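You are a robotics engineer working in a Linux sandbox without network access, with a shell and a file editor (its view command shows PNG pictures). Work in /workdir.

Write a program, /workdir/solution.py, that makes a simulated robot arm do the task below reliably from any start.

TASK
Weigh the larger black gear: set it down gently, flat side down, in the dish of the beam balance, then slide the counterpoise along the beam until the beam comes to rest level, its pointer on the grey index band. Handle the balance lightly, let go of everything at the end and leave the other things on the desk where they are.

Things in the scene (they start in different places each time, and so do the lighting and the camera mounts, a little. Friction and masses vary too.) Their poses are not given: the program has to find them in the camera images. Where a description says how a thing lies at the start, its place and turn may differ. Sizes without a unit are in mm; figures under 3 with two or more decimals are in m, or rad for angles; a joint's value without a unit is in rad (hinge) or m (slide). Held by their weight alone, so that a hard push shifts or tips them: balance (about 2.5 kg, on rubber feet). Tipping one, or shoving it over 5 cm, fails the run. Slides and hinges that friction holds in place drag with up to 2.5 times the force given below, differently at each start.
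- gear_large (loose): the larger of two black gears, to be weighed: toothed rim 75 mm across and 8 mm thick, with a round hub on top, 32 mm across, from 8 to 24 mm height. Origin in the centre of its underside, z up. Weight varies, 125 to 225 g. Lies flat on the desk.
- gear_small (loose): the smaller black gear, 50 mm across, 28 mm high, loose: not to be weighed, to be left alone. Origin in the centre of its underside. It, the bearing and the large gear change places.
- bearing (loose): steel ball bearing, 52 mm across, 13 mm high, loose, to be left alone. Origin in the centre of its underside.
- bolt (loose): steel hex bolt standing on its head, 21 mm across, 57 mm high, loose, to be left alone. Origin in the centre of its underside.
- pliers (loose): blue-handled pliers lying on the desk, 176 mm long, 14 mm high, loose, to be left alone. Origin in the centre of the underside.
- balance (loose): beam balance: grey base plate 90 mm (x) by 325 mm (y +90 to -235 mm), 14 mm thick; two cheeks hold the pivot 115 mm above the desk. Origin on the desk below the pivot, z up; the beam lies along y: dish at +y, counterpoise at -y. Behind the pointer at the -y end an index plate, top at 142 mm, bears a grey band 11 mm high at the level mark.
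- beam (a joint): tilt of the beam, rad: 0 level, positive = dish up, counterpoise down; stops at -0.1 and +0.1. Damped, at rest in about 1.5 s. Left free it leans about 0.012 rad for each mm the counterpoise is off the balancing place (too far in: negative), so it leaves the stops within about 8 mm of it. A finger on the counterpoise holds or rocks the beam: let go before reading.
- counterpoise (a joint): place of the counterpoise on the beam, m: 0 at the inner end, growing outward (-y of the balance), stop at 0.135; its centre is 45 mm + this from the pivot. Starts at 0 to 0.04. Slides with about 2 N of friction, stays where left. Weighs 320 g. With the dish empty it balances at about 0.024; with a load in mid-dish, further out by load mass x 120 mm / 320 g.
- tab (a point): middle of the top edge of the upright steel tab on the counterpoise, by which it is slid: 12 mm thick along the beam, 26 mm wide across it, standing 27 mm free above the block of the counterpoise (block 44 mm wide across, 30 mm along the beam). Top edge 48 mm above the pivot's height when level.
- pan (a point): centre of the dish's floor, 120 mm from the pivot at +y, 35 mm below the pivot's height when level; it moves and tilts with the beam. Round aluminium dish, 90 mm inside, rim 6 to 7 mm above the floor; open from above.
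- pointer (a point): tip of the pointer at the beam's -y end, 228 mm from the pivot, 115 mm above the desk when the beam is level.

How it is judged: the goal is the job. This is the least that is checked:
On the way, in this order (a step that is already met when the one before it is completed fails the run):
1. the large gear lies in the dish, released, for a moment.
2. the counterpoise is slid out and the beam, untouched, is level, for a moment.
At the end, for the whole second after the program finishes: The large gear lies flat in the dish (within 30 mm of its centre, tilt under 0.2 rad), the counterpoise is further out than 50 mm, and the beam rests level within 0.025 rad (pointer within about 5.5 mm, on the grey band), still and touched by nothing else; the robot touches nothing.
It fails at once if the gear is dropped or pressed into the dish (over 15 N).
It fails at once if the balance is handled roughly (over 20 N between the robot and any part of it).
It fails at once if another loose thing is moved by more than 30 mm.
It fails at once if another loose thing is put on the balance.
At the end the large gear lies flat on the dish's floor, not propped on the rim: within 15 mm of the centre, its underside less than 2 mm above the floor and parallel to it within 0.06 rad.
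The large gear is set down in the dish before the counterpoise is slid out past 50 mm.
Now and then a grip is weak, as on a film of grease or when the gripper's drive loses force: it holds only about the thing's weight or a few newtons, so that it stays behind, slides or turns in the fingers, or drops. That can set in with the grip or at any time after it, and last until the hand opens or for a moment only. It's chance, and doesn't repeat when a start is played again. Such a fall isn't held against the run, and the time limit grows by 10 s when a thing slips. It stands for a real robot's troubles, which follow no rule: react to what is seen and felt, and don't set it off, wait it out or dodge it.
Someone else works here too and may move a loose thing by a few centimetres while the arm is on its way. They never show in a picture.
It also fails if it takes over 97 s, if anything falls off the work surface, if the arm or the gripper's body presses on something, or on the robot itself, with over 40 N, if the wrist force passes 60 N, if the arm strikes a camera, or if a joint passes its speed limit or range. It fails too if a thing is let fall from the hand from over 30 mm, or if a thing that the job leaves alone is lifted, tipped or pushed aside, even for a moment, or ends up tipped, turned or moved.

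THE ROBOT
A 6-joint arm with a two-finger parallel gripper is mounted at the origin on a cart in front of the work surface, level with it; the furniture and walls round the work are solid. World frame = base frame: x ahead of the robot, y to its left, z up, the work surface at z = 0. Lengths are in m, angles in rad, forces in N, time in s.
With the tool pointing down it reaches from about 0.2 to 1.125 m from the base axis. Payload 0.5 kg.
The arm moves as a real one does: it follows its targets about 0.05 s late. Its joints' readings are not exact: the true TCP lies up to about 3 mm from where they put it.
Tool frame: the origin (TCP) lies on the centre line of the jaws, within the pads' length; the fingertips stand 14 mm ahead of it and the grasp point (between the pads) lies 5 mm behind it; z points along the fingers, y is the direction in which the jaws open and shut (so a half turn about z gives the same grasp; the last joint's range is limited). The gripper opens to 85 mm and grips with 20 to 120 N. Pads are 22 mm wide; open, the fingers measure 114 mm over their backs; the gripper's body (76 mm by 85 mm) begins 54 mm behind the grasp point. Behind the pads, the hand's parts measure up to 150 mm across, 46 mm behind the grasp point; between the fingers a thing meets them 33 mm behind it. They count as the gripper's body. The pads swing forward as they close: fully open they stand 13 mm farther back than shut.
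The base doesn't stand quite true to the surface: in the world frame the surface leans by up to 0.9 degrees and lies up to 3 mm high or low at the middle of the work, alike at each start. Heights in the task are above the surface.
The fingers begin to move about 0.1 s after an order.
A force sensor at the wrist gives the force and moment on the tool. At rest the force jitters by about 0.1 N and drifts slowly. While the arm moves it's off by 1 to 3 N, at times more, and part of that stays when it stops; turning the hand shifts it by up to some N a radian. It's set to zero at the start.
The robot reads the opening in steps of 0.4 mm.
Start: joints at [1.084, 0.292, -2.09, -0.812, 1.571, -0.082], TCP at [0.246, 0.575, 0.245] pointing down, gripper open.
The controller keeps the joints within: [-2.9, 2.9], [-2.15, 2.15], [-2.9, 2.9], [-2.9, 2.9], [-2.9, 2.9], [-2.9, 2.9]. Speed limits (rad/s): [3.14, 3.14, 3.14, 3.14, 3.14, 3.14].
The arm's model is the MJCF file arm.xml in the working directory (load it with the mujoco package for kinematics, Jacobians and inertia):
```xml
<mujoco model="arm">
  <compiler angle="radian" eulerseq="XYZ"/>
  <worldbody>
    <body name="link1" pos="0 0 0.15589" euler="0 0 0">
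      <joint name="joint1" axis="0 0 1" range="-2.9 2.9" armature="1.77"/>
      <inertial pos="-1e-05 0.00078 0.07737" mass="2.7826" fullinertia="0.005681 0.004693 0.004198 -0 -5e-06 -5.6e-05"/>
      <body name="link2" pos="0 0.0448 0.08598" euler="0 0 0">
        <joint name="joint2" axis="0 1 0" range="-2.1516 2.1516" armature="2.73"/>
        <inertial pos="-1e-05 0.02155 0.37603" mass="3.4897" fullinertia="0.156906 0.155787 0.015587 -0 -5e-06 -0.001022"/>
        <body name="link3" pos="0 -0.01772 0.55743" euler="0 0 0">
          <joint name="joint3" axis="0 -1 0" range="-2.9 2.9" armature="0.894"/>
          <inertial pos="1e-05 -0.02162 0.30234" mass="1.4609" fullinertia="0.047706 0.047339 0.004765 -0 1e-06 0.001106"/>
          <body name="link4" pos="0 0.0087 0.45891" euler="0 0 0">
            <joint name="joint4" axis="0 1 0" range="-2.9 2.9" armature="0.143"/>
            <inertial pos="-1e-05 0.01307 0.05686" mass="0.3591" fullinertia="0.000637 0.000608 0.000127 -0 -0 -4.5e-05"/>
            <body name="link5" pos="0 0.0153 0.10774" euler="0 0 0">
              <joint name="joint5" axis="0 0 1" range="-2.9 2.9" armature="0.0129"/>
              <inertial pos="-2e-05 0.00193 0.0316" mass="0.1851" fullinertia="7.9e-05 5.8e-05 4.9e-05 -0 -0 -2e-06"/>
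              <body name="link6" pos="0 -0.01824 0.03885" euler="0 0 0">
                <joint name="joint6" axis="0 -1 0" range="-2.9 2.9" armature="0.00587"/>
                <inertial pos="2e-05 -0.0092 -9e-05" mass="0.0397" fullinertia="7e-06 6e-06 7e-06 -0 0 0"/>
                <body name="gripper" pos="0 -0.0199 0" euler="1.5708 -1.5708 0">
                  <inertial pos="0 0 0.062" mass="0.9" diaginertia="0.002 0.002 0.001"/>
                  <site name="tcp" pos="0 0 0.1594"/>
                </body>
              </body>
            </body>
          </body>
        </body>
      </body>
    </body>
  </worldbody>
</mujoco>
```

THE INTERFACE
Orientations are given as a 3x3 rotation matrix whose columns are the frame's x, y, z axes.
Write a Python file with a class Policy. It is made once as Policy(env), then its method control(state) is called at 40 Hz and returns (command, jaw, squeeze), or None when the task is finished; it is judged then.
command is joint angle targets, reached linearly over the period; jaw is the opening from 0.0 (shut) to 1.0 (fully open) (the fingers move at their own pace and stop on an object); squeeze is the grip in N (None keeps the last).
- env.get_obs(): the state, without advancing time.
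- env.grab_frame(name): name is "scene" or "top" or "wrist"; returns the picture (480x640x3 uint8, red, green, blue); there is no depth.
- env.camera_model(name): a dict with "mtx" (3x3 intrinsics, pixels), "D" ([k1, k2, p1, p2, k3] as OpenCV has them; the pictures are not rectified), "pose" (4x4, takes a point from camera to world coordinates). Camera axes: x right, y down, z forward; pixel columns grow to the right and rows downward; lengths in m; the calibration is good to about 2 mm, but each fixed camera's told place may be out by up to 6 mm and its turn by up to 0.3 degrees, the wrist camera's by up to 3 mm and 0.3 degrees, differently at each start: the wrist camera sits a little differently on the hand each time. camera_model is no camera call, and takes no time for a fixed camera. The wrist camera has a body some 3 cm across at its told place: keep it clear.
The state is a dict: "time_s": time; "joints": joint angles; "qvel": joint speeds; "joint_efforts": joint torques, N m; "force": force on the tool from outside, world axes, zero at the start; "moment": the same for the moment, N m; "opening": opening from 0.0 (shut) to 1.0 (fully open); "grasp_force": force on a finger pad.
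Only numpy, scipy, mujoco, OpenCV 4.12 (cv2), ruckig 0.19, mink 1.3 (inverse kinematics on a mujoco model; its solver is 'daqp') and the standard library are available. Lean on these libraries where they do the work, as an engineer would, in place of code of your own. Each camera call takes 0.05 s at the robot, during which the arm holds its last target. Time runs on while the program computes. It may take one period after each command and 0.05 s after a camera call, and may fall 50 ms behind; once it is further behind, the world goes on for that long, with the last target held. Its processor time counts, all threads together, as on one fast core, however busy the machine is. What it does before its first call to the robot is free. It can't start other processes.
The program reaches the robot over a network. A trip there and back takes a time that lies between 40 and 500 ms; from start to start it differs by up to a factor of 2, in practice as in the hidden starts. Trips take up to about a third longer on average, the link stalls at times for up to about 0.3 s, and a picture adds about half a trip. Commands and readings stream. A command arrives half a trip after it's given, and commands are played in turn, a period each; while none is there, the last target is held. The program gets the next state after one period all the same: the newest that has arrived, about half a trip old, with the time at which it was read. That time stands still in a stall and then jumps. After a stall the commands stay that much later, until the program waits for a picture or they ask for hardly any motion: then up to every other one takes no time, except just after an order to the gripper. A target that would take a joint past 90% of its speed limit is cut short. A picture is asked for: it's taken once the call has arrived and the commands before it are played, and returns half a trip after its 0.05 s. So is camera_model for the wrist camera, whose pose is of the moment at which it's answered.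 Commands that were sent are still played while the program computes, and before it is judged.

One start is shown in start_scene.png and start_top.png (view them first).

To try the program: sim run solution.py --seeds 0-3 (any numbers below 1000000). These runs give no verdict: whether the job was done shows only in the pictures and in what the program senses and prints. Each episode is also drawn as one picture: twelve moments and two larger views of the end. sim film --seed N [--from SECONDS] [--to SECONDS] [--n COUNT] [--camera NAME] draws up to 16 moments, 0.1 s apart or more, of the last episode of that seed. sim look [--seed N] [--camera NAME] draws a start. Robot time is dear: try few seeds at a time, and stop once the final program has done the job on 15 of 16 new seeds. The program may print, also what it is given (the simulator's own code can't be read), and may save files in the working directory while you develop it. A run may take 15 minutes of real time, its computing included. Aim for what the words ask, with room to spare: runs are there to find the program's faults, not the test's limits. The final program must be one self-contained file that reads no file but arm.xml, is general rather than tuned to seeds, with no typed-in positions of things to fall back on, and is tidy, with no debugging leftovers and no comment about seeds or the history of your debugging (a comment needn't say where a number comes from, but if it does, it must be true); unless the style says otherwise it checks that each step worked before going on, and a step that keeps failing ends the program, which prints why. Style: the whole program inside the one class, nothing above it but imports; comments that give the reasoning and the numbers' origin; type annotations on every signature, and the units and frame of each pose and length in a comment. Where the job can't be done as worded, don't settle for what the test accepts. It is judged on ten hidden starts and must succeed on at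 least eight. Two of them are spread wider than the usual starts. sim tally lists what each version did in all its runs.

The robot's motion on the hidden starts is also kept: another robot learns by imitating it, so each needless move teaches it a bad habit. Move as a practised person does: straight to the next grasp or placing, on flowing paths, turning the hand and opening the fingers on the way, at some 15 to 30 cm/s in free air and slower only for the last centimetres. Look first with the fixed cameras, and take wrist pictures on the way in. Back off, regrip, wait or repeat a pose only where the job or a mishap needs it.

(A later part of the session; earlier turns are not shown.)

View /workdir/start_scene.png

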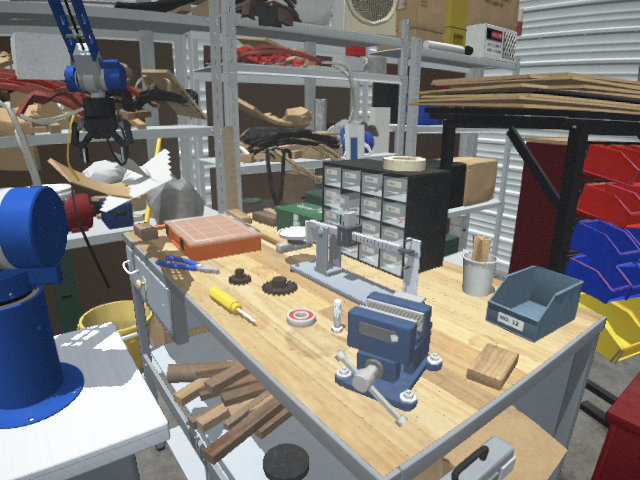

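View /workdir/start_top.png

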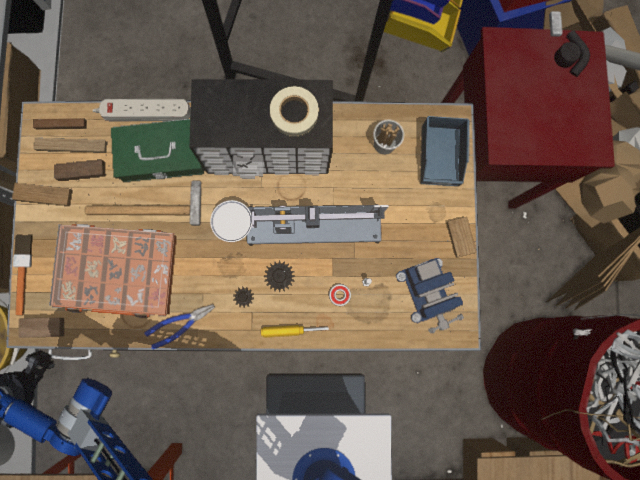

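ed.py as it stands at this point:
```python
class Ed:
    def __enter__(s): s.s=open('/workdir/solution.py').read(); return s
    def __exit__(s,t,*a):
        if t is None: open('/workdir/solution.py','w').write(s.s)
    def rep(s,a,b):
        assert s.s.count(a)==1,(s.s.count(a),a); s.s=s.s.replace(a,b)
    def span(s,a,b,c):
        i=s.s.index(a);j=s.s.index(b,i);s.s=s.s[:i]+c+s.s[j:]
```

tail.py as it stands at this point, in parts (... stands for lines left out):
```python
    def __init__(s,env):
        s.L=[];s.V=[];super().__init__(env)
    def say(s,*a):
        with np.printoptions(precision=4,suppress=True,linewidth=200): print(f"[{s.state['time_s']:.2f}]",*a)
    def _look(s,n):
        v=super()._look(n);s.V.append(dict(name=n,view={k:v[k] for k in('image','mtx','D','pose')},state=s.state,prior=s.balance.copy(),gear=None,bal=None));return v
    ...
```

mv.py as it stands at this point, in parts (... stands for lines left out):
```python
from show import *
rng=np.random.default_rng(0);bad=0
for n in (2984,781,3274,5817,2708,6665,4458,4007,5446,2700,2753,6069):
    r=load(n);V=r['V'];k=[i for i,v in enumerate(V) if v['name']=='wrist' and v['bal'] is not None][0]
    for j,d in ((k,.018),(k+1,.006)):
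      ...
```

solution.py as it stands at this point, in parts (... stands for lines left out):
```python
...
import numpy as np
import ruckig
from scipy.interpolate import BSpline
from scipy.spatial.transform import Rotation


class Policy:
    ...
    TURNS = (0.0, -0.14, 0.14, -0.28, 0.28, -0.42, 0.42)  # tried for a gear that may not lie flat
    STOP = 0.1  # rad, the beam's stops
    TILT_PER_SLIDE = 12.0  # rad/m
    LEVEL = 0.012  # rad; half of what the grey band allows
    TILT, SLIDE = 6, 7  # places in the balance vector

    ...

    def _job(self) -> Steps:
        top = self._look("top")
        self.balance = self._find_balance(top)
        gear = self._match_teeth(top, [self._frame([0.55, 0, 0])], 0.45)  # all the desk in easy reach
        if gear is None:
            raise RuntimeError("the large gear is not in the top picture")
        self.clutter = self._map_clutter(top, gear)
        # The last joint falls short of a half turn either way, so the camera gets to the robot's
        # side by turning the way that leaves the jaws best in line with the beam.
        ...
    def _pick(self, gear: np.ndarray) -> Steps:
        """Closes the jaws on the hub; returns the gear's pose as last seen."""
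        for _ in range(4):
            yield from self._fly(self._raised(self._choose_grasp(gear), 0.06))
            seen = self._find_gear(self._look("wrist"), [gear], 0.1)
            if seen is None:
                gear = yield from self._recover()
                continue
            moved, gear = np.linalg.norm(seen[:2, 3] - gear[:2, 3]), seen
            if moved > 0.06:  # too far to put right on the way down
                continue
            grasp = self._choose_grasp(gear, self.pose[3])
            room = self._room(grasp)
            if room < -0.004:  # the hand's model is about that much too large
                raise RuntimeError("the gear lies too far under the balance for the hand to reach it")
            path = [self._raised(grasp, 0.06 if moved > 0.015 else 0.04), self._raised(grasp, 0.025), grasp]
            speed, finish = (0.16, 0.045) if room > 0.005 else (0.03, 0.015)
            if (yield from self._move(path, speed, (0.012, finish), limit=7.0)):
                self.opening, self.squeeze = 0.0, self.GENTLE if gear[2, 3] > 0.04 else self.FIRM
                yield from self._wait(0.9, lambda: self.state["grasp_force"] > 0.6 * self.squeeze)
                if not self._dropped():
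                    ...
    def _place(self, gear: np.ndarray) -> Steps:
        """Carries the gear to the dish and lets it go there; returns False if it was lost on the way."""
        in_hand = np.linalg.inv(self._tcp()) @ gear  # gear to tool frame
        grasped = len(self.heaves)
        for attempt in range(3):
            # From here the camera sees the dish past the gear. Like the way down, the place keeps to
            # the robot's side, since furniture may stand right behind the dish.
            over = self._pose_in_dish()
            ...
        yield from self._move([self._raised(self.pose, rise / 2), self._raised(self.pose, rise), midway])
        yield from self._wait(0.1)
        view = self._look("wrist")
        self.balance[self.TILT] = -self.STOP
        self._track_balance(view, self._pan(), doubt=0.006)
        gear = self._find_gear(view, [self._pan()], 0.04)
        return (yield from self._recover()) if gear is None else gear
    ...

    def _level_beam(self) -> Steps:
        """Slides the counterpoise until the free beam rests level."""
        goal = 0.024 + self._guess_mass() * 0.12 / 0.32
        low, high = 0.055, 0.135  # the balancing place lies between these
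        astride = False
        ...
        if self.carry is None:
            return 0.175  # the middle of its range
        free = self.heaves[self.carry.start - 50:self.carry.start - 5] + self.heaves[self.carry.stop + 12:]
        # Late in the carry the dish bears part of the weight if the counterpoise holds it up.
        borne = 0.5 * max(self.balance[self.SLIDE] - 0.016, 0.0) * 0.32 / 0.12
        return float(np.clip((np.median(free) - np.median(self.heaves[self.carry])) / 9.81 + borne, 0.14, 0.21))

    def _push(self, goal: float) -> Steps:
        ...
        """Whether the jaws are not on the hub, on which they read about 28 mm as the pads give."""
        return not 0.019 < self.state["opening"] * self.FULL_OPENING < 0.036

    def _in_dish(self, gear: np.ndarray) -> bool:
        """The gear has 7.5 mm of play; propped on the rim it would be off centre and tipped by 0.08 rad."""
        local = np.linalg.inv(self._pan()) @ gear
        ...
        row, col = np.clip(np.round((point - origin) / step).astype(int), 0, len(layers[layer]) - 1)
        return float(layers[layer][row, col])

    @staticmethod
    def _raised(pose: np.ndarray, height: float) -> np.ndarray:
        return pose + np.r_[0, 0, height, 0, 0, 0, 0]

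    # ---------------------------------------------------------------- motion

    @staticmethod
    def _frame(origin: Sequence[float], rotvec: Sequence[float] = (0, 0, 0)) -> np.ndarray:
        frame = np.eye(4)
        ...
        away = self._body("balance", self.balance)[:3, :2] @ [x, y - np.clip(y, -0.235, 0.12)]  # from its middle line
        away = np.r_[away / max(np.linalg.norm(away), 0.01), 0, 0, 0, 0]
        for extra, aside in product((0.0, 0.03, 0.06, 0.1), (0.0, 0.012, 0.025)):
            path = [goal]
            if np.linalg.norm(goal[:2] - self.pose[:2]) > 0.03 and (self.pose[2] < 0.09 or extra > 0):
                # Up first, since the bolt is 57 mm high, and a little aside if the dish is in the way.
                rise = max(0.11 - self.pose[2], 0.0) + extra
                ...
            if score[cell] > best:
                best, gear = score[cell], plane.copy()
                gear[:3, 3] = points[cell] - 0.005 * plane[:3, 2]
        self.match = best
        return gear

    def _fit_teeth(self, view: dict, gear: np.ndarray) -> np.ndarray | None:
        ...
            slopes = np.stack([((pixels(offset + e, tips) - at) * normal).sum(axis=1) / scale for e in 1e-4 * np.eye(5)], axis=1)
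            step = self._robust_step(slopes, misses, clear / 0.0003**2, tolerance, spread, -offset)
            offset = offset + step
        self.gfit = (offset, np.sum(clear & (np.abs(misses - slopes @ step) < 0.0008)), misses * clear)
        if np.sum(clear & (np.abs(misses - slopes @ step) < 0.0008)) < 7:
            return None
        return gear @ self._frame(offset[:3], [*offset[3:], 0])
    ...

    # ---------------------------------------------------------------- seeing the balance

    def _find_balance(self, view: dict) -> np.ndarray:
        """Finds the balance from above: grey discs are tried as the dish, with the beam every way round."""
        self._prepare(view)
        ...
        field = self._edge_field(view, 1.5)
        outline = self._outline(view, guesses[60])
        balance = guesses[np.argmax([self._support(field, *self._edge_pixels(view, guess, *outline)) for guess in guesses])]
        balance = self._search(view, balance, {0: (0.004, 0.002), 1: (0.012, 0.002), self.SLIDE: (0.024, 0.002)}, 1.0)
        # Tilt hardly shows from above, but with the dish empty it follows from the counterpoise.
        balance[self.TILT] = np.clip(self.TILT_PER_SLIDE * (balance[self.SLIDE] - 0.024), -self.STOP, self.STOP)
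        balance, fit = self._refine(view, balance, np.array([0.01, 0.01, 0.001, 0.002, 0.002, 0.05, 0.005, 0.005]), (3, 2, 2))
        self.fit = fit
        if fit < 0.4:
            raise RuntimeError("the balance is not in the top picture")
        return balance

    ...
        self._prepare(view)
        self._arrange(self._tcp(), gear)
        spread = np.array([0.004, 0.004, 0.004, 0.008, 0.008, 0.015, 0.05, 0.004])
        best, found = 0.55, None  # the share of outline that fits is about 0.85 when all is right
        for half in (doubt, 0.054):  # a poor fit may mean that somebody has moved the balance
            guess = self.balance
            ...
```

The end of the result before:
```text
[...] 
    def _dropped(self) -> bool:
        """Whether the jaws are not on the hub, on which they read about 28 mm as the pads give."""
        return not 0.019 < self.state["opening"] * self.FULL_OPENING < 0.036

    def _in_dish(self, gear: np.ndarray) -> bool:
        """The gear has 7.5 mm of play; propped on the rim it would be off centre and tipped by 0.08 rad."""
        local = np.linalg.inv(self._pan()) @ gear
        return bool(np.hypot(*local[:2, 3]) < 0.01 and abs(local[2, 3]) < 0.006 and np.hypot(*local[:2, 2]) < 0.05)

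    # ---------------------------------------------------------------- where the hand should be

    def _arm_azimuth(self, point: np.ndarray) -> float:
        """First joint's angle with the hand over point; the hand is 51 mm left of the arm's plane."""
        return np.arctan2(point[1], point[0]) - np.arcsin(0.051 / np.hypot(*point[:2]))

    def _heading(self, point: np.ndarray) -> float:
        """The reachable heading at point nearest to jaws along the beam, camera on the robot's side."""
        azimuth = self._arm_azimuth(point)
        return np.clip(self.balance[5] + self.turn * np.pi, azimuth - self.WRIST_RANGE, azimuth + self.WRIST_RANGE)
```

```bash
cd /workdir; python3 - <<'E'
from ed import Ed
with Ed() as e:
    e.rep("from scipy.spatial.transform import Rotation\n","")
    e.rep('''            yield from self._fly(self._raised(self._choose_grasp(gear), 0.06))
            seen = self._find_gear(self._look("wrist"), [gear], 0.1)
''','''            self._expect_tilt(self._on_dish(gear))
            yield from self._fly(self._raised(self._choose_grasp(gear), 0.06))
            view = self._look("wrist")
            seen = self._find_gear(view, [gear], 0.1)
''')
    e.rep('''            grasp = self._choose_grasp(gear, self.pose[3])
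''','''            if self._on_dish(gear):  # room is tight there, so the balance's place has to be exact
                self._track_balance(view, gear, doubt=0.018)
            grasp = self._choose_grasp(gear, self.pose[3])
''')
    e.rep("else (0.03, 0.015)","else (0.05, 0.02)")
    e.rep("self.GENTLE if gear[2, 3] > 0.04 else","self.GENTLE if self._on_dish(gear) else")
    e.rep("        grasped = len(self.heaves)\n","        grasped = len(self.heaves)\n        self._expect_tilt(laden=False)\n")
    e.rep('''        self.balance[self.TILT] = -self.STOP
        self._track_balance(view, self._pan(), doubt=0.006)''','''        self._expect_tilt(laden=True)
        self._track_balance(view, self._pan(), doubt=0.006)''')
    e.rep("    def _in_dish(",'''    def _expect_tilt(self, laden: bool) -> None:
        """Sets the model's beam as it rests before the slide: the gear takes the dish to its stop."""
        empty = self.TILT_PER_SLIDE * (self.balance[self.SLIDE] - self.EMPTY_PLACE)
        self.balance[self.TILT] = -self.STOP if laden else np.clip(empty, -self.STOP, self.STOP)

    def _on_dish(self, gear: np.ndarray) -> bool:
        """Whether the gear's weight is on the dish, be it on the floor or the rim."""
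        return bool(np.linalg.norm(gear[:3, 3] - self._pan()[:3, 3]) < 0.045)

    def _in_dish(''')
    e.rep("    LEVEL = 0.012","    EMPTY_PLACE = 0.024  # the counterpoise's place that balances the empty dish\n    SLIDE_PER_MASS = 0.12 / 0.32  # m/kg: the dish's lever over the counterpoise's mass\n    LEVEL = 0.012")
    e.rep("goal = 0.024 + self._guess_mass() * 0.12 / 0.32","goal = self.EMPTY_PLACE + self._guess_mass() * self.SLIDE_PER_MASS")
    e.rep('''        # Late in the carry the dish bears part of the weight if the counterpoise holds it up.
        borne = 0.5 * max(self.balance[self.SLIDE] - 0.016, 0.0) * 0.32 / 0.12
        return float(np.clip((np.median(free) - np.median(self.heaves[self.carry])) / 9.81 + borne, 0.14, 0.21))''','''        mass = (np.median(free) - np.median(self.heaves[self.carry])) / 9.81
        # For about half of the carry the dish bears whatever it takes to push it down to its stop.
        lift = self.balance[self.SLIDE] - self.EMPTY_PLACE + self.STOP / self.TILT_PER_SLIDE
        mass += 0.5 * max(lift, 0.0) / self.SLIDE_PER_MASS
        return float(np.clip(mass, 0.14, 0.21))  # from these limits the beam is free for 125 and 225 g too''')
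    e.rep('''            path = [goal]
            if np.linalg.norm(goal[:2]''','''            path = [self._raised(self.pose, 0.7 * max(goal[2] - self.pose[2], 0.0)), goal]
            if np.linalg.norm(goal[:2]''')
    e.rep('''        balance[self.TILT] = np.clip(self.TILT_PER_SLIDE * (balance[self.SLIDE] - 0.024), -self.STOP, self.STOP)
        balance, fit = self._refine(view, balance, np.array([0.01, 0.01, 0.001, 0.002, 0.002, 0.05, 0.005, 0.005]), (3, 2, 2))
        self.fit = fit
''','''        self._expect_tilt(laden=False)
        spread = np.array([0.01, 0.01, 0.001, 0.002, 0.002, 0.05, 0.005, 0.005])
        self.balance, fit = self._refine(view, self.balance, spread, (3, 2, 2))
''')
    e.rep("        balance = self._search(view, balance, {0: (0.004","        self.balance = self._search(view, balance, {0: (0.004")
    e.rep('''is not in the top picture")
        return balance
''','''is not in the top picture")
''')
    e.rep("def _find_balance(self, view: dict) -> np.ndarray:","def _find_balance(self, view: dict) -> None:")
    e.rep("self.balance = self._find_balance(top)","self._find_balance(top)")
    e.span("        best, found = 0.55","    @staticmethod\n    def _prepare",'''        best, found = 0.0, self.balance
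        # A poor fit may mean that somebody has moved the balance: it is then sought widely, and once
        # more round the best place found, as the wide search is coarse.
        for half, again in ((doubt, False), (0.054, False), (0.009, True)):
            guess = found if again else self.balance
            if half > 0.02:
                guess = self._search(view, guess, {0: (half, 0.003), 1: (half, 0.003), 5: (0.18, 0.045)}, 4.0)
            if half > 0:
                near = min(half, 0.018)
                guess = self._search(view, guess, {0: (near, 0.003), 1: (near, 0.003), 2: (0.006, 0.003)}, 3.0)
            guess = self._search(view, guess, {self.TILT: (0.21, 0.007), self.SLIDE: (0.012, 0.0015)}, 2.0)
            # Shadows can hold a fit a little off, so where it matters it starts from either side too.
            for nudge in (0.0, -0.015, 0.015) if again or not doubt else (0.0,):
                balance, fit = self._refine(view, guess + nudge * np.eye(8)[self.TILT], spread, (9, 6, 4, 3, 2))
                if fit > best:
                    best, found = fit, balance
            if best > 0.7:  # about 0.85 of the outline fits when all is right
                break
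        if best < 0.55:
            raise RuntimeError("the wrist camera cannot make out the balance")
        self.balance = found

''')
    e.rep("        self.match = best\n","")
    e.span("        self.gfit =","        if np.sum(clear","")
E
cat > tail.py <<'E'

import pickle
Base=Policy
class Policy(Base):
    def __init__(s,env):
        s.L=[];s.V=[];s.fits=[];super().__init__(env)
    def say(s,*a):
        with np.printoptions(precision=4,suppress=True,linewidth=200): print(f"[{s.state['time_s']:.2f}]",*a)
    def _look(s,n):
        v=super()._look(n);s.V.append(dict(name=n,view={k:v[k] for k in('image','mtx','D','pose')},state=s.state,prior=s.balance.copy(),gear=None,bal=None));return v
    def _find_gear(s,v,pl,sp):
        g=super()._find_gear(v,pl,sp);s.V[-1].update(gear=g,planes=pl,span=sp)
        s.say('gear',*((None,) if g is None else (g[:3,3],g[:2,2])));return g
    def _refine(s,*a):
        r=super()._refine(*a);s.fits.append(r[1]);return r
    def _find_balance(s,v):
        super()._find_balance(v);s.V[-1]['bal']=s.balance.copy();s.say('top',s.balance,round(s.fits[-1],2))
    def _track_balance(s,*a,**k):
        s.fits=[]
        try: super()._track_balance(*a,**k)
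        finally: s.V[-1]['bal']=s.balance.copy();s.say('bal',s.balance[6:],np.round(s.fits,2))
    def _in_dish(s,g):
        l=np.linalg.inv(s._pan())@g
        if abs(l[2,3])<.03: s.say('in dish',l[:3,3]*1000,l[:2,2])
        return super()._in_dish(g)
    def control(s,st):
        g=s.steps;ph=[]
        try: r=super().control(st)
        except Exception:
            import traceback;print(traceback.format_exc());r=None
        while g is not None and g.gi_frame is not None: ph.append(g.gi_code.co_name);g=g.gi_yieldfrom
        s.L.append((st,s.pose.copy(),s.opening,'/'.join(ph[1:])))
        if r is None:
            sc=(s.env.grab_frame('scene'),s.env.camera_model('scene'))
            n='d/r%d.pkl'%(int(abs(s.V[0]['view']['pose'][0,3])*1e7)%10000);s.say('saved',n)
            pickle.dump(dict(L=s.L,V=s.V,mount=s.mount,scene=sc),open(n,'wb'))
        return r
E
sed -i 's/,P.fit)/)/' mv.py; sed -i 's/,5446,2700,2753,6069)/,6069)/; s/781,3274,/781,/' mv.py; OMP_NUM_THREADS=1 python3 mv.py
(cat solution.py tail.py inj.py; echo "INJECT={2700:.075,6069:.125}") > dev.py; sim run dev.py --seeds 9; sim run dev.py --seeds 11; sed -n '355,$p' solution.py
```

```text
seed 9: ran (27.74 s, 0.92 s of it while the program computed)
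  peaks (forces smoothed over 0.04 s; joint_speed as a share of its limit): {'wrist_N': 9.79, 'joint_speed': 0.38}; upsets: ['gear_large was moved 22 mm at 3.1 s']
  printed:
    [0.16] top [ 0.6255  0.0373  0.0001 -0.0004  0.0004  0.3467  0.0739  0.0306] 0.85
    [4.17] gear [ 0.4557 -0.0426  0.0011] [0.0185 0.0311]
    [7.02] DROP 0.07380684619429441
    The gear is not where it should be; looking for it.
    [8.78] gear [0.5628 0.1389 0.0704] [0.0569 0.1535]
    [8.78] in dish [-24.4711   0.8074   0.6671] [0.1051 0.0257]
    [9.93] gear [0.5629 0.1394 0.0709] [0.0728 0.1588]
    [9.93] bal [-0.1029  0.0306] [0.86]
    [12.45] gear [0.5538 0.1481 0.1479] [-0.064   0.0962]
    [12.45] bal [0.0989 0.0306] [0.88]
    [16.25] bal [-0.0989  0.032 ] [0.88]
    [16.25] gear [0.5759 0.1409 0.0684] [-0.0344  0.1395]
    [16.25] in dish [-1.3529 -1.8949  1.7975] [-0.001   0.0264]
    [21.18] bal [-0.0497  0.1021] [0.87 0.87 0.87]
    [21.52] bal [-0.0519  0.1021] [0.88 0.88 0.88]
    [24.98] bal [0.0016 0.1065] [0.87 0.87 0.87]
    [25.32] bal [-0.0001  0.1065] [0.87 0.87 0.87]
    [26.22] bal [0.0037 0.1066] [0.87 0.87 0.87]
    The beam rests level (+0.004 rad), the counterpoise at 106.6 mm.
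    [26.22] saved d/r2700.pkl
seed 9 drawn, picture: /workdir/pics/film_24_9.png
1 run
seed 11: ran (24.85 s, 0.62 s of it while the program computed)
  peaks (forces smoothed over 0.04 s; joint_speed as a share of its limit): {'wrist_N': 6.33, 'joint_speed': 0.6}
  printed:
    [0.23] top [ 0.602   0.0172 -0.0002 -0.0008  0.0016  0.2337 -0.0255  0.0208] 0.8
    [3.64] gear [ 0.5016  0.2488 -0.006 ] [0.0163 0.0181]
    [5.78] DROP 0.12382513398621128
    The gear is not where it should be; looking for it.
    [7.51] gear [0.5027 0.1809 0.0136] [-0.0046  0.0224]
    [9.69] gear [0.5006 0.1799 0.0134] [-0.003   0.0331]
    The jaws missed the hub; looking again.
    [13.14] gear [0.5013 0.1787 0.0138] [-0.0014  0.0319]
    The jaws missed the hub; looking again.
    [16.66] gear [0.5012 0.1788 0.0139] [-0.0071  0.0363]
    The jaws missed the hub; looking again.
    [20.18] gear [0.5013 0.1787 0.0139] [0.0013 0.0399]
    The jaws missed the hub; looking again.
    Giving up: the gear could not be grasped
    [23.31] saved d/r6069.pkl
seed 11 drawn, picture: /workdir/pics/film_25_11.png
1 run
        """First joint's angle with the hand over point; the hand is 51 mm left of the arm's plane."""
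        return np.arctan2(point[1], point[0]) - np.arcsin(0.051 / np.hypot(*point[:2]))

    def _heading(self, point: np.ndarray) -> float:
        """The reachable heading at point nearest to jaws along the beam, camera on the robot's side."""
        azimuth = self._arm_azimuth(point)
        return np.clip(self.balance[5] + self.turn * np.pi, azimuth - self.WRIST_RANGE, azimuth + self.WRIST_RANGE)

    def _pose_on(self, gear: np.ndarray, heading: float) -> np.ndarray:
        """Hand pose that holds the hub of a gear lying at that pose."""
        up = gear[:3, 2]
        return np.r_[gear[:3, 3] + self.GRIP_HEIGHT * up, heading, -up[1], up[0], self.LEAN]

    def _pose_in_dish(self, in_hand: np.ndarray | None = None) -> np.ndarray:
        """Hand pose that lays the gear (in_hand: gear to tool frame) in the dish, down on its stop."""
        pan = self._pan()
        pose = self._pose_on(pan, self._heading(pan[:3, 3]))
        if in_hand is not None:
            skew = np.cross((self._tool(pose) @ in_hand)[:3, 2], pan[:3, 2])[:2]
            if np.linalg.norm(skew) > 0.06:  # turned in the fingers, more than the camera can be out
                pose[4:6] += skew
            pose[:3] += pan[:3, 3] - (self._tool(pose) @ in_hand)[:3, 3]
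        return pose

    def _pose_at_tab(self, place: float, tilt: float, way: int = 1) -> np.ndarray:
        """Hand pose with a pad just on the tab, to push it out (way 1) or in (-1)."""
        balance = self._with(tilt=tilt, slide=place)
        inward = self._body("balance", balance)[:3, 1]
        face, top = (self._at("poise", [0, way * 0.006, z], balance) for z in (self.PUSH_HEIGHT, 0.047))
        heading = self._heading(face)
        askew = heading - balance[5] - self.turn * np.pi
        # The upright pad meets the tab's top edge if that leans to it; held askew, it leads with a
        # corner, 11 mm from its middle.
        lead = max(way * inward @ (top - face), 0.0) + 0.011 * abs(np.sin(askew))
        jaw_axis = np.array([np.sin(heading), -np.cos(heading), 0])  # towards the dish
        return np.r_[face + way * (lead * inward - self.OPENING / 2 * jaw_axis), heading, 0, 0, self.LEAN]

    def _rest_pose(self) -> np.ndarray:
        """Hand pose astride the tab that leaves the beam free from stop to stop."""
        return self._pose_at_tab(self.balance[self.SLIDE] - self.error - 0.009, -self.STOP)

    def _choose_grasp(self, gear: np.ndarray, present: float | None = None) -> np.ndarray:
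        """Grasp with room round the hand and, where there is a choice, the least turning."""
        azimuth = self._arm_azimuth(gear[:3, 3])
        wanted = self._heading(self._pan()[:3, 3]) if present is None else present
        best, least = None, np.inf
        for heading in np.clip(wanted + np.arange(-28, 29) * 0.2, azimuth - self.WRIST_RANGE, azimuth + self.WRIST_RANGE):
            pose = self._pose_on(gear, heading)
            tool = self._tool(pose)
            knuckles = [tool[:2, 3] + s * tool[:2, 1] for s in (-0.065, -0.045, 0.045, 0.065)]
            gaps = [self._gap(0, p) for p in knuckles] + [self._gap(1, (tool @ self.mount)[:2, 3])]
            cost = abs(heading - wanted) + 300 * max(0.018 - self._room(pose), 0) + 60 * max(0.025 - min(gaps), 0)
            if cost < least:
                best, least = pose, cost
        return best

    def _room(self, grasp: np.ndarray) -> float:
        """Least clearance from the balance on the way down to a grasp."""
        return min(self._clearance(self._raised(grasp, height)) for height in (0, 0.03, 0.06))

    def _gap(self, layer: int, point: np.ndarray) -> float:
        """Distance from point (xy) to the nearest thing on that layer of the clutter map."""
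        origin, step, layers = self.clutter
        row, col = np.clip(np.round((point - origin) / step).astype(int), 0, len(layers[layer]) - 1)
        return float(layers[layer][row, col])

    @staticmethod
    def _raised(pose: np.ndarray, height: float) -> np.ndarray:
        return pose + np.r_[0, 0, height, 0, 0, 0, 0]

    # ---------------------------------------------------------------- motion

    @staticmethod
    def _frame(origin: Sequence[float], rotvec: Sequence[float] = (0, 0, 0)) -> np.ndarray:
        frame = np.eye(4)
        frame[:3, :3], frame[:3, 3] = cv2.Rodrigues(np.array(rotvec, float))[0], origin
        return frame

    def _tool(self, pose: np.ndarray) -> np.ndarray:
        """Tool frame to world for a hand pose."""
        return (self._frame(pose[:3], [*pose[4:6], 0]) @ self._frame([0, 0, 0], [0, 0, pose[3]])
                @ self._frame([0, 0, 0], [0, pose[6], 0]) @ self._frame([0, 0, self.TIP], [np.pi, 0, 0]))

    def _tcp(self) -> np.ndarray:
        """Tool frame to world as the joints read now."""
        self.arm_data.qpos[:] = self.state["joints"]
        mujoco.mj_kinematics(self.arm, self.arm_data)
        frame = self._frame(self.arm_data.site_xpos[0])
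        frame[:3, :3] = self.arm_data.site_xmat[0].reshape(3, 3)
        return frame

    def _fingertips(self) -> np.ndarray:
        return (self._tcp() @ [0, 0, self.TIP, 1])[:3]

    def _joints(self, pose: np.ndarray) -> np.ndarray:
        """Makes pose the hand's target; returns the joint angles for it."""
        self.pose = pose
        self.ik_task.set_target(mink.SE3.from_matrix(self._tool(pose)))
        for _ in range(2):
            step = mink.solve_ik(self.ik, [self.ik_task], 1.0, "daqp", 1e-8, limits=self.ik_limits)
            self.ik.integrate_inplace(step, 1.0)
        if np.linalg.norm(self.ik_task.compute_error(self.ik)[:3]) > 0.01:
            raise RuntimeError("the path leaves the arm's reach")
        return self.ik.q

    def _curve(self, path: Sequence[np.ndarray]) -> BSpline:
        """Smooth curve from the present pose to the last of path, drawn towards the others."""
        points = np.array([self.pose, *path])
        degree = min(3, len(path))
        knots = np.r_[[0] * degree, np.linspace(0, 1, len(points) - degree + 1), [1] * degree]
        return BSpline(knots, points, degree)

    def _move(self, path: Sequence[np.ndarray], speed: float = SPEED, finish: tuple[float, float] | None = None,
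              end: float = 0.0, limit: float = np.inf, until: Callable[[], bool] | None = None) -> Steps:
        """Follows path; returns False if the wrist force changed by limit, or until came true, first.

        finish is the length and speed of a slower last stretch; end is the speed handed on to the next move.
        """
        poses = self._curve(path)(np.linspace(0, 1, 200))
        # A radian counts as 0.14 m, which keeps the wrist to about 2 rad/s.
        strides = np.linalg.norm(np.diff(poses, axis=0) * np.r_[[1] * 3, [0.14] * 4], axis=1)
        lengths = np.r_[0, np.cumsum(strides)]

        def joints_at(length: float) -> np.ndarray:
            return self._joints(np.array([np.interp(length, lengths, column) for column in poses.T]))

        legs = [(lengths[-1], speed if finish is None else finish[1], end)]
        if finish is not None and lengths[-1] > 2 * finish[0]:
            legs.insert(0, (lengths[-1] - finish[0], speed, finish[1]))
        timer, given, result = ruckig.Ruckig(1, self.PERIOD), ruckig.InputParameter(1), ruckig.OutputParameter(1)
        given.current_velocity, given.max_acceleration, given.max_jerk = [self.pace], [0.8], [5.0]
        self.pace = 0.0
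        rest = np.array(self.state["force"])
        for length, top_speed, last_speed in legs:
            given.target_position, given.max_velocity, given.target_velocity = [length], [top_speed], [last_speed]
            working = True
            while working:
                at, pace = given.current_position[0], given.current_velocity[0]
                if np.linalg.norm(self.state["force"] - rest) > limit:
                    for tick in range(1, 6):  # give back what was sent before the news came
                        yield joints_at(at - tick * pace * self.PERIOD)
                    return False
                if until is not None and until():
                    for slower in np.arange(pace, 0, -1.5 * self.PERIOD):
                        at += slower * self.PERIOD
                        yield joints_at(at)
                    return False
                # While the link stalls, a hand that feels its way waits rather than press on blindly.
                if self.stale < 3 or limit == np.inf or pace > 0.035:
                    working = timer.update(given, result) == ruckig.Result.Working
                    result.pass_to_input(given)
                yield joints_at(given.current_position[0])
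        self.pace = end
        return True

    def _fly(self, goal: np.ndarray, in_hand: np.ndarray | None = None) -> Steps:
        """Goes to goal on the lowest arc that clears the balance; returns False if the gear was lost."""
        best, most = [goal], -np.inf
        x, y = np.linalg.solve(self._body("balance", self.balance), [*self.pose[:3], 1])[:2]
        away = self._body("balance", self.balance)[:3, :2] @ [x, y - np.clip(y, -0.235, 0.12)]  # from its middle line
        away = np.r_[away / max(np.linalg.norm(away), 0.01), 0, 0, 0, 0]
        for extra, aside in product((0.0, 0.03, 0.06, 0.1), (0.0, 0.012, 0.025)):
            path = [self._raised(self.pose, 0.7 * max(goal[2] - self.pose[2], 0.0)), goal]
            if np.linalg.norm(goal[:2] - self.pose[:2]) > 0.03 and (self.pose[2] < 0.09 or extra > 0):
                # Up first, since the bolt is 57 mm high, and a little aside if the dish is in the way.
                rise = max(0.11 - self.pose[2], 0.0) + extra
                path = [self._raised(self.pose, up) + out * away for up, out in ((0.2 * rise, 0), (0.4 * rise, aside), (rise, aside))]
                path += [self._raised(goal, max(self.pose[2] + rise - goal[2], 0)), goal]
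            rooms = [self._clearance(pose, in_hand) for pose in self._curve(path)(np.linspace(0, 1, 40))]
            if min(rooms) > most + 0.001:
                best, most = path, min(rooms)
            if most >= min(0.017, rooms[0], rooms[-1]) - 0.002:
                break
        if not (yield from self._move(best, self.SPEED if most > 0.01 else 0.15, until=None if in_hand is None else self._dropped)):
            return False
        yield from self._wait(0.1)  # the arm catches up before a picture
        return True

    def _wait(self, seconds: float, until: Callable[[], bool] | None = None) -> Steps:
        for _ in range(round(seconds / self.PERIOD)):
            if until is not None and until():
                return
            yield self.ik.q

    # ---------------------------------------------------------------- model of the scene

    def _build_scene(self) -> None:
        """Builds the balance, hand and gear for sight lines and clearances, and lists the balance's edges."""
        geoms = {"balance": "", "beam": "", "poise": ""}
        edges = []  # (body, point, direction, the two faces' normals, bevel), body frame, every 8 mm
        axes = np.eye(3)
        for body, *span in self.BOXES:
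            span = np.reshape(span, (3, 2)) / 1000
            middle, half = span.mean(axis=1), np.ptp(span, axis=1) / 2
            geoms[body] += '<geom type="box" pos="%g %g %g" size="%g %g %g"/>' % (*middle, *half)
            for axis in range(3):
                count = max(1, round(half[axis] / 0.004))
                edges += [(list(geoms).index(body) + 1, middle + half * (a + b + u * axes[axis]), axes[axis], a, b, self.BEVEL)
                          for a in (axes[axis - 1], -axes[axis - 1]) for b in (axes[axis - 2], -axes[axis - 2])
                          for u in (2 * np.arange(count) + 1) / count - 1]
        for angle in np.arange(60) * np.pi / 30:  # the bright top of the rim shows all the way round
            out = np.array([np.cos(angle), np.sin(angle), 0])
            edges.append((2, self.RIM_RADIUS * out + [0, 0.12, self.RIM_HEIGHT], np.cross(axes[2], out), out, axes[2], 0))
        self.edges = [np.array(column) for column in zip(*edges)]
        fingers = "".join(f"""
            <geom type="capsule" size="0.011" fromto="0 {s * 0.030} 0.002 0 {s * 0.030} -0.03"/>
            <geom type="capsule" size="0.017" fromto="0 {s * 0.034} -0.032 0 {s * 0.054} -0.052"/>
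            <geom type="capsule" size="0.017" fromto="0 {s * 0.054} -0.052 0 {s * 0.035} -0.09"/>""" for s in (-1, 1))
        self.scene = mujoco.MjModel.from_xml_string(f"""<mujoco>
            <default><geom contype="0" margin="0.03"/><default class="moved"><geom contype="1" conaffinity="0"/></default></default>
< truncated lines 256-374 >
... | None:
        """Pose of the large gear in a wrist picture, if it lies on one of these frames within span of the origin."""
        gear = self._match_teeth(view, planes, span)
        return None if gear is None else self._fit_teeth(view, gear)

    @staticmethod
    def _shade(view: dict) -> np.ndarray:
        """A picture that is dark for black things only: shaded wood is still brown."""
        red, _, blue = cv2.split(view["image"].astype(np.float32))
        return red + np.abs(red - blue)

    def _match_teeth(self, view: dict, planes: Sequence[np.ndarray], span: float) -> np.ndarray | None:
        """Rough pose of the gear: nothing else has 20 black teeth at that radius, and half of them suffice."""
        shade = self._shade(view)
        step = 0.0015
        x, y = np.mgrid[-27:28, -27:28] * step
        radius = np.hypot(x, y)
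        ring, disc, around = np.abs(radius - 0.0345) < 0.003, radius < 0.028, radius > 0.039
        teeth = ring * np.exp(1j * self.TEETH * np.arctan2(y, x)) / ring.sum()
        best, gear = 0.07, None
        for rank, plane in enumerate(planes):
            flat, points = self._rectify(view, shade, plane @ self._frame([0, 0, 0.005]), span + 0.04, step)
            kernels = teeth.real, teeth.imag, around / around.sum() - disc / disc.sum()
            real, imaginary, darker = (cv2.filter2D(np.log(flat + 20), -1, kernel) for kernel in kernels)
            # The first plane is the expected one; another has to match clearly better.
            score = np.hypot(real, imaginary) * np.clip(darker, 0, 1) * (0.8 if rank else 1.0)
            cell = np.unravel_index(score.argmax(), score.shape)
            if score[cell] > best:
                best, gear = score[cell], plane.copy()
                gear[:3, 3] = points[cell] - 0.005 * plane[:3, 2]
        return gear

    def _fit_teeth(self, view: dict, gear: np.ndarray) -> np.ndarray | None:
        """Fits position and tilt to the tips of the teeth; their spread in the picture gives the height."""
        shade = self._shade(view)
        angles = (np.arange(self.TEETH)[:, None] + np.linspace(-0.5, 0.5, 15)) * 2 * np.pi / self.TEETH
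        outward = np.stack([np.cos(angles), np.sin(angles), 0 * angles], axis=-1)
        radii = np.arange(0.027, 0.046, 0.0002)
        spread = np.array([0.01, 0.01, 0.008, 0.04, 0.04])  # of x, y, z and the two tilts about the guess
        offset = np.zeros(5)

        def pixels(change: np.ndarray, points: np.ndarray) -> np.ndarray:
            frame = gear @ self._frame(change[:3], [*change[3:], 0])
            return self._project(view, points @ frame[:3, :3].T + frame[:3, 3])

        for tolerance in (0.002, 0.001, 0.0005, 0.0004):
            # A tooth's lower edge makes the outline on the near side, its upper edge on the far side.
            eye = np.linalg.solve(gear, view["pose"][:, 3])[:3]
            edge = np.where((outward @ eye > self.GEAR_RADIUS)[..., None], 0.0, [0, 0, 0.008])
            profiles = self._sample(shade, pixels(offset, outward[:, :, None] * radii[:, None] + edge[:, :, None])).min(axis=1)
            inside, outside = profiles[:, :20].mean(axis=1), profiles[:, -10:].mean(axis=1)
            beyond = profiles > np.minimum((inside + outside) / 2, inside + 40)[:, None]
            misses = radii[beyond.argmax(axis=1)] - self.GEAR_RADIUS
            clear = (outside > inside + 25) & (inside < 80)
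            tips = outward[:, 7] * self.GEAR_RADIUS + edge[:, 7]
            at = pixels(offset, tips)
            normal = (pixels(offset, tips + 1e-4 * np.cross([0, 0, 1], outward[:, 7])) - at)[:, ::-1] * [1, -1]
            scale = ((pixels(offset, tips + 1e-4 * outward[:, 7]) - at) * normal).sum(axis=1)
            slopes = np.stack([((pixels(offset + e, tips) - at) * normal).sum(axis=1) / scale for e in 1e-4 * np.eye(5)], axis=1)
            step = self._robust_step(slopes, misses, clear / 0.0003**2, tolerance, spread, -offset)
            offset = offset + step
        if np.sum(clear & (np.abs(misses - slopes @ step) < 0.0008)) < 7:
            return None
        return gear @ self._frame(offset[:3], [*offset[3:], 0])

    @staticmethod
    def _robust_step(slopes: np.ndarray, misses: np.ndarray, weights: np.ndarray, tolerance: float,
                     spread: np.ndarray, to_prior: np.ndarray) -> np.ndarray:
        """Gauss-Newton step that discounts misses beyond tolerance and is held to a prior of that spread."""
        step = np.zeros(len(spread))
        for _ in range(6):
            weighted = slopes.T * (weights / (1 + ((misses - slopes @ step) / tolerance) ** 2))
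            step = np.linalg.solve(weighted @ slopes + np.diag(spread**-2), weighted @ misses + to_prior / spread**2)
        return step

    # ---------------------------------------------------------------- seeing the balance

    def _find_balance(self, view: dict) -> None:
        """Finds the balance from above: grey discs are tried as the dish, with the beam every way round."""
        self._prepare(view)
        self._arrange(self._tcp(), None)
        step = 0.003
        grey = (np.abs(self._warmth(view["image"])) < 0.1) * np.sqrt(view["image"][..., 1].astype(np.float32))
        flat, points = self._rectify(view, grey, self._frame([0.55, 0, 0.087]), 0.45, step)
        radius = np.hypot(*np.mgrid[-22:23, -22:23]) * step
        disc, ring = radius < 0.046, (radius > 0.052) & (radius < 0.066)
        score = cv2.filter2D(flat, -1, disc / disc.sum() - ring / ring.sum())
        guesses = []
        for _ in range(4):
            row, col = np.unravel_index(score.argmax(), score.shape)
            cv2.circle(score, (int(col), int(row)), 15, 0, -1)
            x, y = points[row, col, :2]
            guesses += [[x + 0.12 * np.sin(yaw), y - 0.12 * np.cos(yaw), 0, 0, 0, yaw, 0, 0.02] for yaw in np.arange(-1.5, 1.5, 0.025)]
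        guesses = np.array(guesses)
        field = self._edge_field(view, 1.5)
        outline = self._outline(view, guesses[60])
        balance = guesses[np.argmax([self._support(field, *self._edge_pixels(view, guess, *outline)) for guess in guesses])]
        self.balance = self._search(view, balance, {0: (0.004, 0.002), 1: (0.012, 0.002), self.SLIDE: (0.024, 0.002)}, 1.0)
        # Tilt hardly shows from above, but with the dish empty it follows from the counterpoise.
        self._expect_tilt(laden=False)
        spread = np.array([0.01, 0.01, 0.001, 0.002, 0.002, 0.05, 0.005, 0.005])
        self.balance, fit = self._refine(view, self.balance, spread, (3, 2, 2))
        if fit < 0.4:
            raise RuntimeError("the balance is not in the top picture")

    def _track_balance(self, view: dict, gear: np.ndarray | None, doubt: float = 0.0) -> None:
        """Updates the balance, whose place is known to within doubt, from a wrist picture."""
        self._prepare(view)
        self._arrange(self._tcp(), gear)
        spread = np.array([0.004, 0.004, 0.004, 0.008, 0.008, 0.015, 0.05, 0.004])
        best, found = 0.0, self.balance
        # A poor fit may mean that somebody has moved the balance: it is then sought widely, and once
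        # more round the best place found, as the wide search is coarse.
        for half, again in ((doubt, False), (0.054, False), (0.009, True)):
            guess = found if again else self.balance
            if half > 0.02:
                guess = self._search(view, guess, {0: (half, 0.003), 1: (half, 0.003), 5: (0.18, 0.045)}, 4.0)
            if half > 0:
                near = min(half, 0.018)
                guess = self._search(view, guess, {0: (near, 0.003), 1: (near, 0.003), 2: (0.006, 0.003)}, 3.0)
            guess = self._search(view, guess, {self.TILT: (0.21, 0.007), self.SLIDE: (0.012, 0.0015)}, 2.0)
            # Shadows can hold a fit a little off, so where it matters it starts from either side too.
            for nudge in (0.0, -0.015, 0.015) if again or not doubt else (0.0,):
                balance, fit = self._refine(view, guess + nudge * np.eye(8)[self.TILT], spread, (9, 6, 4, 3, 2))
                if fit > best:
                    best, found = fit, balance
            if best > 0.7:  # about 0.85 of the outline fits when all is right
                break
        if best < 0.55:
            raise RuntimeError("the wrist camera cannot make out the balance")
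        self.balance = found

    @staticmethod
    def _prepare(view: dict) -> None:
        """Adds "tones": brightness and two colour channels, on a root scale so that edges in shade count."""
        root = cv2.GaussianBlur(cv2.sqrt(view["image"].astype(np.float32)), (0, 0), 0.7)
        view["tones"] = cv2.transform(root, np.array([[1 / 3, 1 / 3, 1 / 3], [1.5, 0, -1.5], [-0.75, 1.5, -0.75]]))
        gx, gy = (cv2.Sobel(view["tones"], -1, *order, ksize=1) for order in ((1, 0), (0, 1)))
        xx, yy, xy = (cv2.transform(a * b, np.ones((1, 3))) for a, b in ((gx, gx), (gy, gy), (gx, gy)))
        view["edges"] = cv2.merge([(xx - yy) / (xx + yy + 0.5), 2 * xy / (xx + yy + 0.5)])

    @staticmethod
    def _edge_field(view: dict, blur: float) -> np.ndarray:
        """Cosine and sine of twice the edges' normal angle, faint edges counting nearly as much as strong."""
        field = cv2.GaussianBlur(view["edges"], (0, 0), blur)
        field[[0, -1]], field[:, [0, -1]] = 0, 0
        return field

    def _support(self, field: np.ndarray, pixels: np.ndarray, along: np.ndarray) -> np.ndarray:
        """How well edges at pixels (... x n x 2), running along these directions, agree with the picture."""
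        x, y = (along / np.linalg.norm(along, axis=1, keepdims=True)).T
        return np.einsum("...ij,ij->...", self._sample(field, pixels), np.c_[y * y - x * x, -2 * x * y])

    def _outline(self, view: dict, balance: np.ndarray) -> tuple[np.ndarray, np.ndarray, np.ndarray]:
        """Bodies, points and directions (body frames) of the outlines that the camera can see."""
        bodies, points, directions, face_a, face_b, bevel = self.edges
        eye = view["pose"][:3, 3]
        sight = self._world(balance, bodies, points) - eye
        sight = np.einsum("nji,nj->ni", self.scene_data.xmat[bodies].reshape(-1, 3, 3), sight)
        out = np.cross(directions, sight)
        out *= (np.sign((out * (face_a + face_b)).sum(axis=1)) / np.linalg.norm(out, axis=1))[:, None]
        rays = self._world(balance, bodies, points + 0.0005 * out) - eye
        pixels = self._project(view, rays + eye)
        seen = ((sight * face_a).sum(axis=1) * (sight * face_b).sum(axis=1) < 0) | (bevel == 0)
        seen &= ((pixels > 5) & (pixels < [635, 475])).all(axis=1)
        groups = np.array([1, 0, 0, 0, 0, 0], np.uint8)  # all but the camera's own body
        for i in np.flatnonzero(seen):
            far = np.linalg.norm(rays[i])
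            hit = mujoco.mj_ray(self.scene, self.scene_data, eye, rays[i] / far, groups, 1, -1, None)
            seen[i] = hit < 0 or hit > far + (0.004 if bevel[i] else -0.002)
        return bodies[seen], (points + bevel[:, None] * (out - face_a - face_b))[seen], directions[seen]

    def _edge_pixels(self, view: dict, balance: np.ndarray, bodies: np.ndarray, points: np.ndarray,
                     directions: np.ndarray) -> tuple[np.ndarray, np.ndarray]:
        """Pixels of outline points, and the picture's step for 3 mm along each edge."""
        pixels = self._project(view, self._world(balance, bodies, points))
        return pixels, self._project(view, self._world(balance, bodies, points + 0.003 * directions)) - pixels

    def _search(self, view: dict, balance: np.ndarray, grid: dict[int, tuple[float, float]], blur: float) -> np.ndarray:
        """Best balance on a grid of {index: (half range, step)} about the given one."""
        bodies, points, directions = self._outline(view, balance)
        if len(bodies) < 20:
            return balance
        _, along = self._edge_pixels(view, balance, bodies, points, directions)
        here = self._world(balance, bodies, points)
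        units = np.eye(8)[list(grid)]
        slopes = np.array([(self._world(balance + 1e-5 * unit, bodies, points) - here).ravel() / 1e-5 for unit in units])
        ticks = [np.arange(-half, half + step / 2, step) for half, step in grid.values()]
        changes = np.stack(np.meshgrid(*ticks), axis=-1).reshape(-1, len(grid))
        changes = changes[np.abs((balance + changes @ units)[:, self.TILT]) <= max(self.STOP + 0.008, abs(balance[self.TILT]))]
        pixels = self._project(view, here + (changes @ slopes).reshape(len(changes), -1, 3))
        # The small toll on change keeps what does not show in the picture as it was.
        toll = np.sum((changes / [half for half, _ in grid.values()]) ** 2, axis=1)
        return balance + changes[np.argmax(self._support(self._edge_field(view, blur), pixels, along) - 0.5 * toll)] @ units

    def _refine(self, view: dict, prior: np.ndarray, spread: np.ndarray, reaches: Sequence[int]) -> tuple[np.ndarray, float]:
        """Pulls the outlines onto the nearest edges within reaches (pixels); also returns the share that fits."""
        balance = prior
        for reach in reaches:
            bodies, points, directions = self._outline(view, balance)
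            if len(bodies) < 20:
                return prior, 0.0
            pixels, along = self._edge_pixels(view, balance, bodies, points, directions)
            normal = along[:, ::-1] * [1, -1] / np.linalg.norm(along, axis=1, keepdims=True)
            # Averaging along the edge tones down wood grain and the ragged rims of shadows.
            across = np.arange(-reach - 2, reach + 3)
            patch = (pixels[:, None, None] + np.linspace(-1, 1, 5)[:, None, None] * along[:, None, None]
                     + across[:, None] * normal[:, None, None])
            profile = self._sample(view["tones"], patch).mean(axis=1)
            contrast = np.linalg.norm(profile[:, 2:] - profile[:, :-2], axis=2)
            left, middle, right = contrast[:, :-2], contrast[:, 1:-1], contrast[:, 2:]
            merit = middle / (middle + 0.6) * ((middle >= left) & (middle > right)) * np.exp(-(across[2:-2] / reach) ** 2)
            peak = np.arange(len(bodies)), merit.argmax(axis=1)
            found = merit[peak] > 0
            curvature = np.minimum(left[peak] - 2 * middle[peak] + right[peak], -1e-6)
            misses = across[2:-2][peak[1]] + found * 0.5 * (left[peak] - right[peak]) / curvature
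            weights = found * middle[peak] ** 2 / (middle[peak] ** 2 + 0.25)
            slopes = np.stack([((self._project(view, self._world(balance + e, bodies, points)) - pixels) * normal).sum(axis=1) / 1e-5
                               for e in 1e-5 * np.eye(8)], axis=1)
            step = self._robust_step(slopes, misses, weights, 0.3 * reach, spread, prior - balance)
            balance = balance + step
        return balance, float(np.mean(weights * (np.abs(misses - slopes @ step) < 1)))
```

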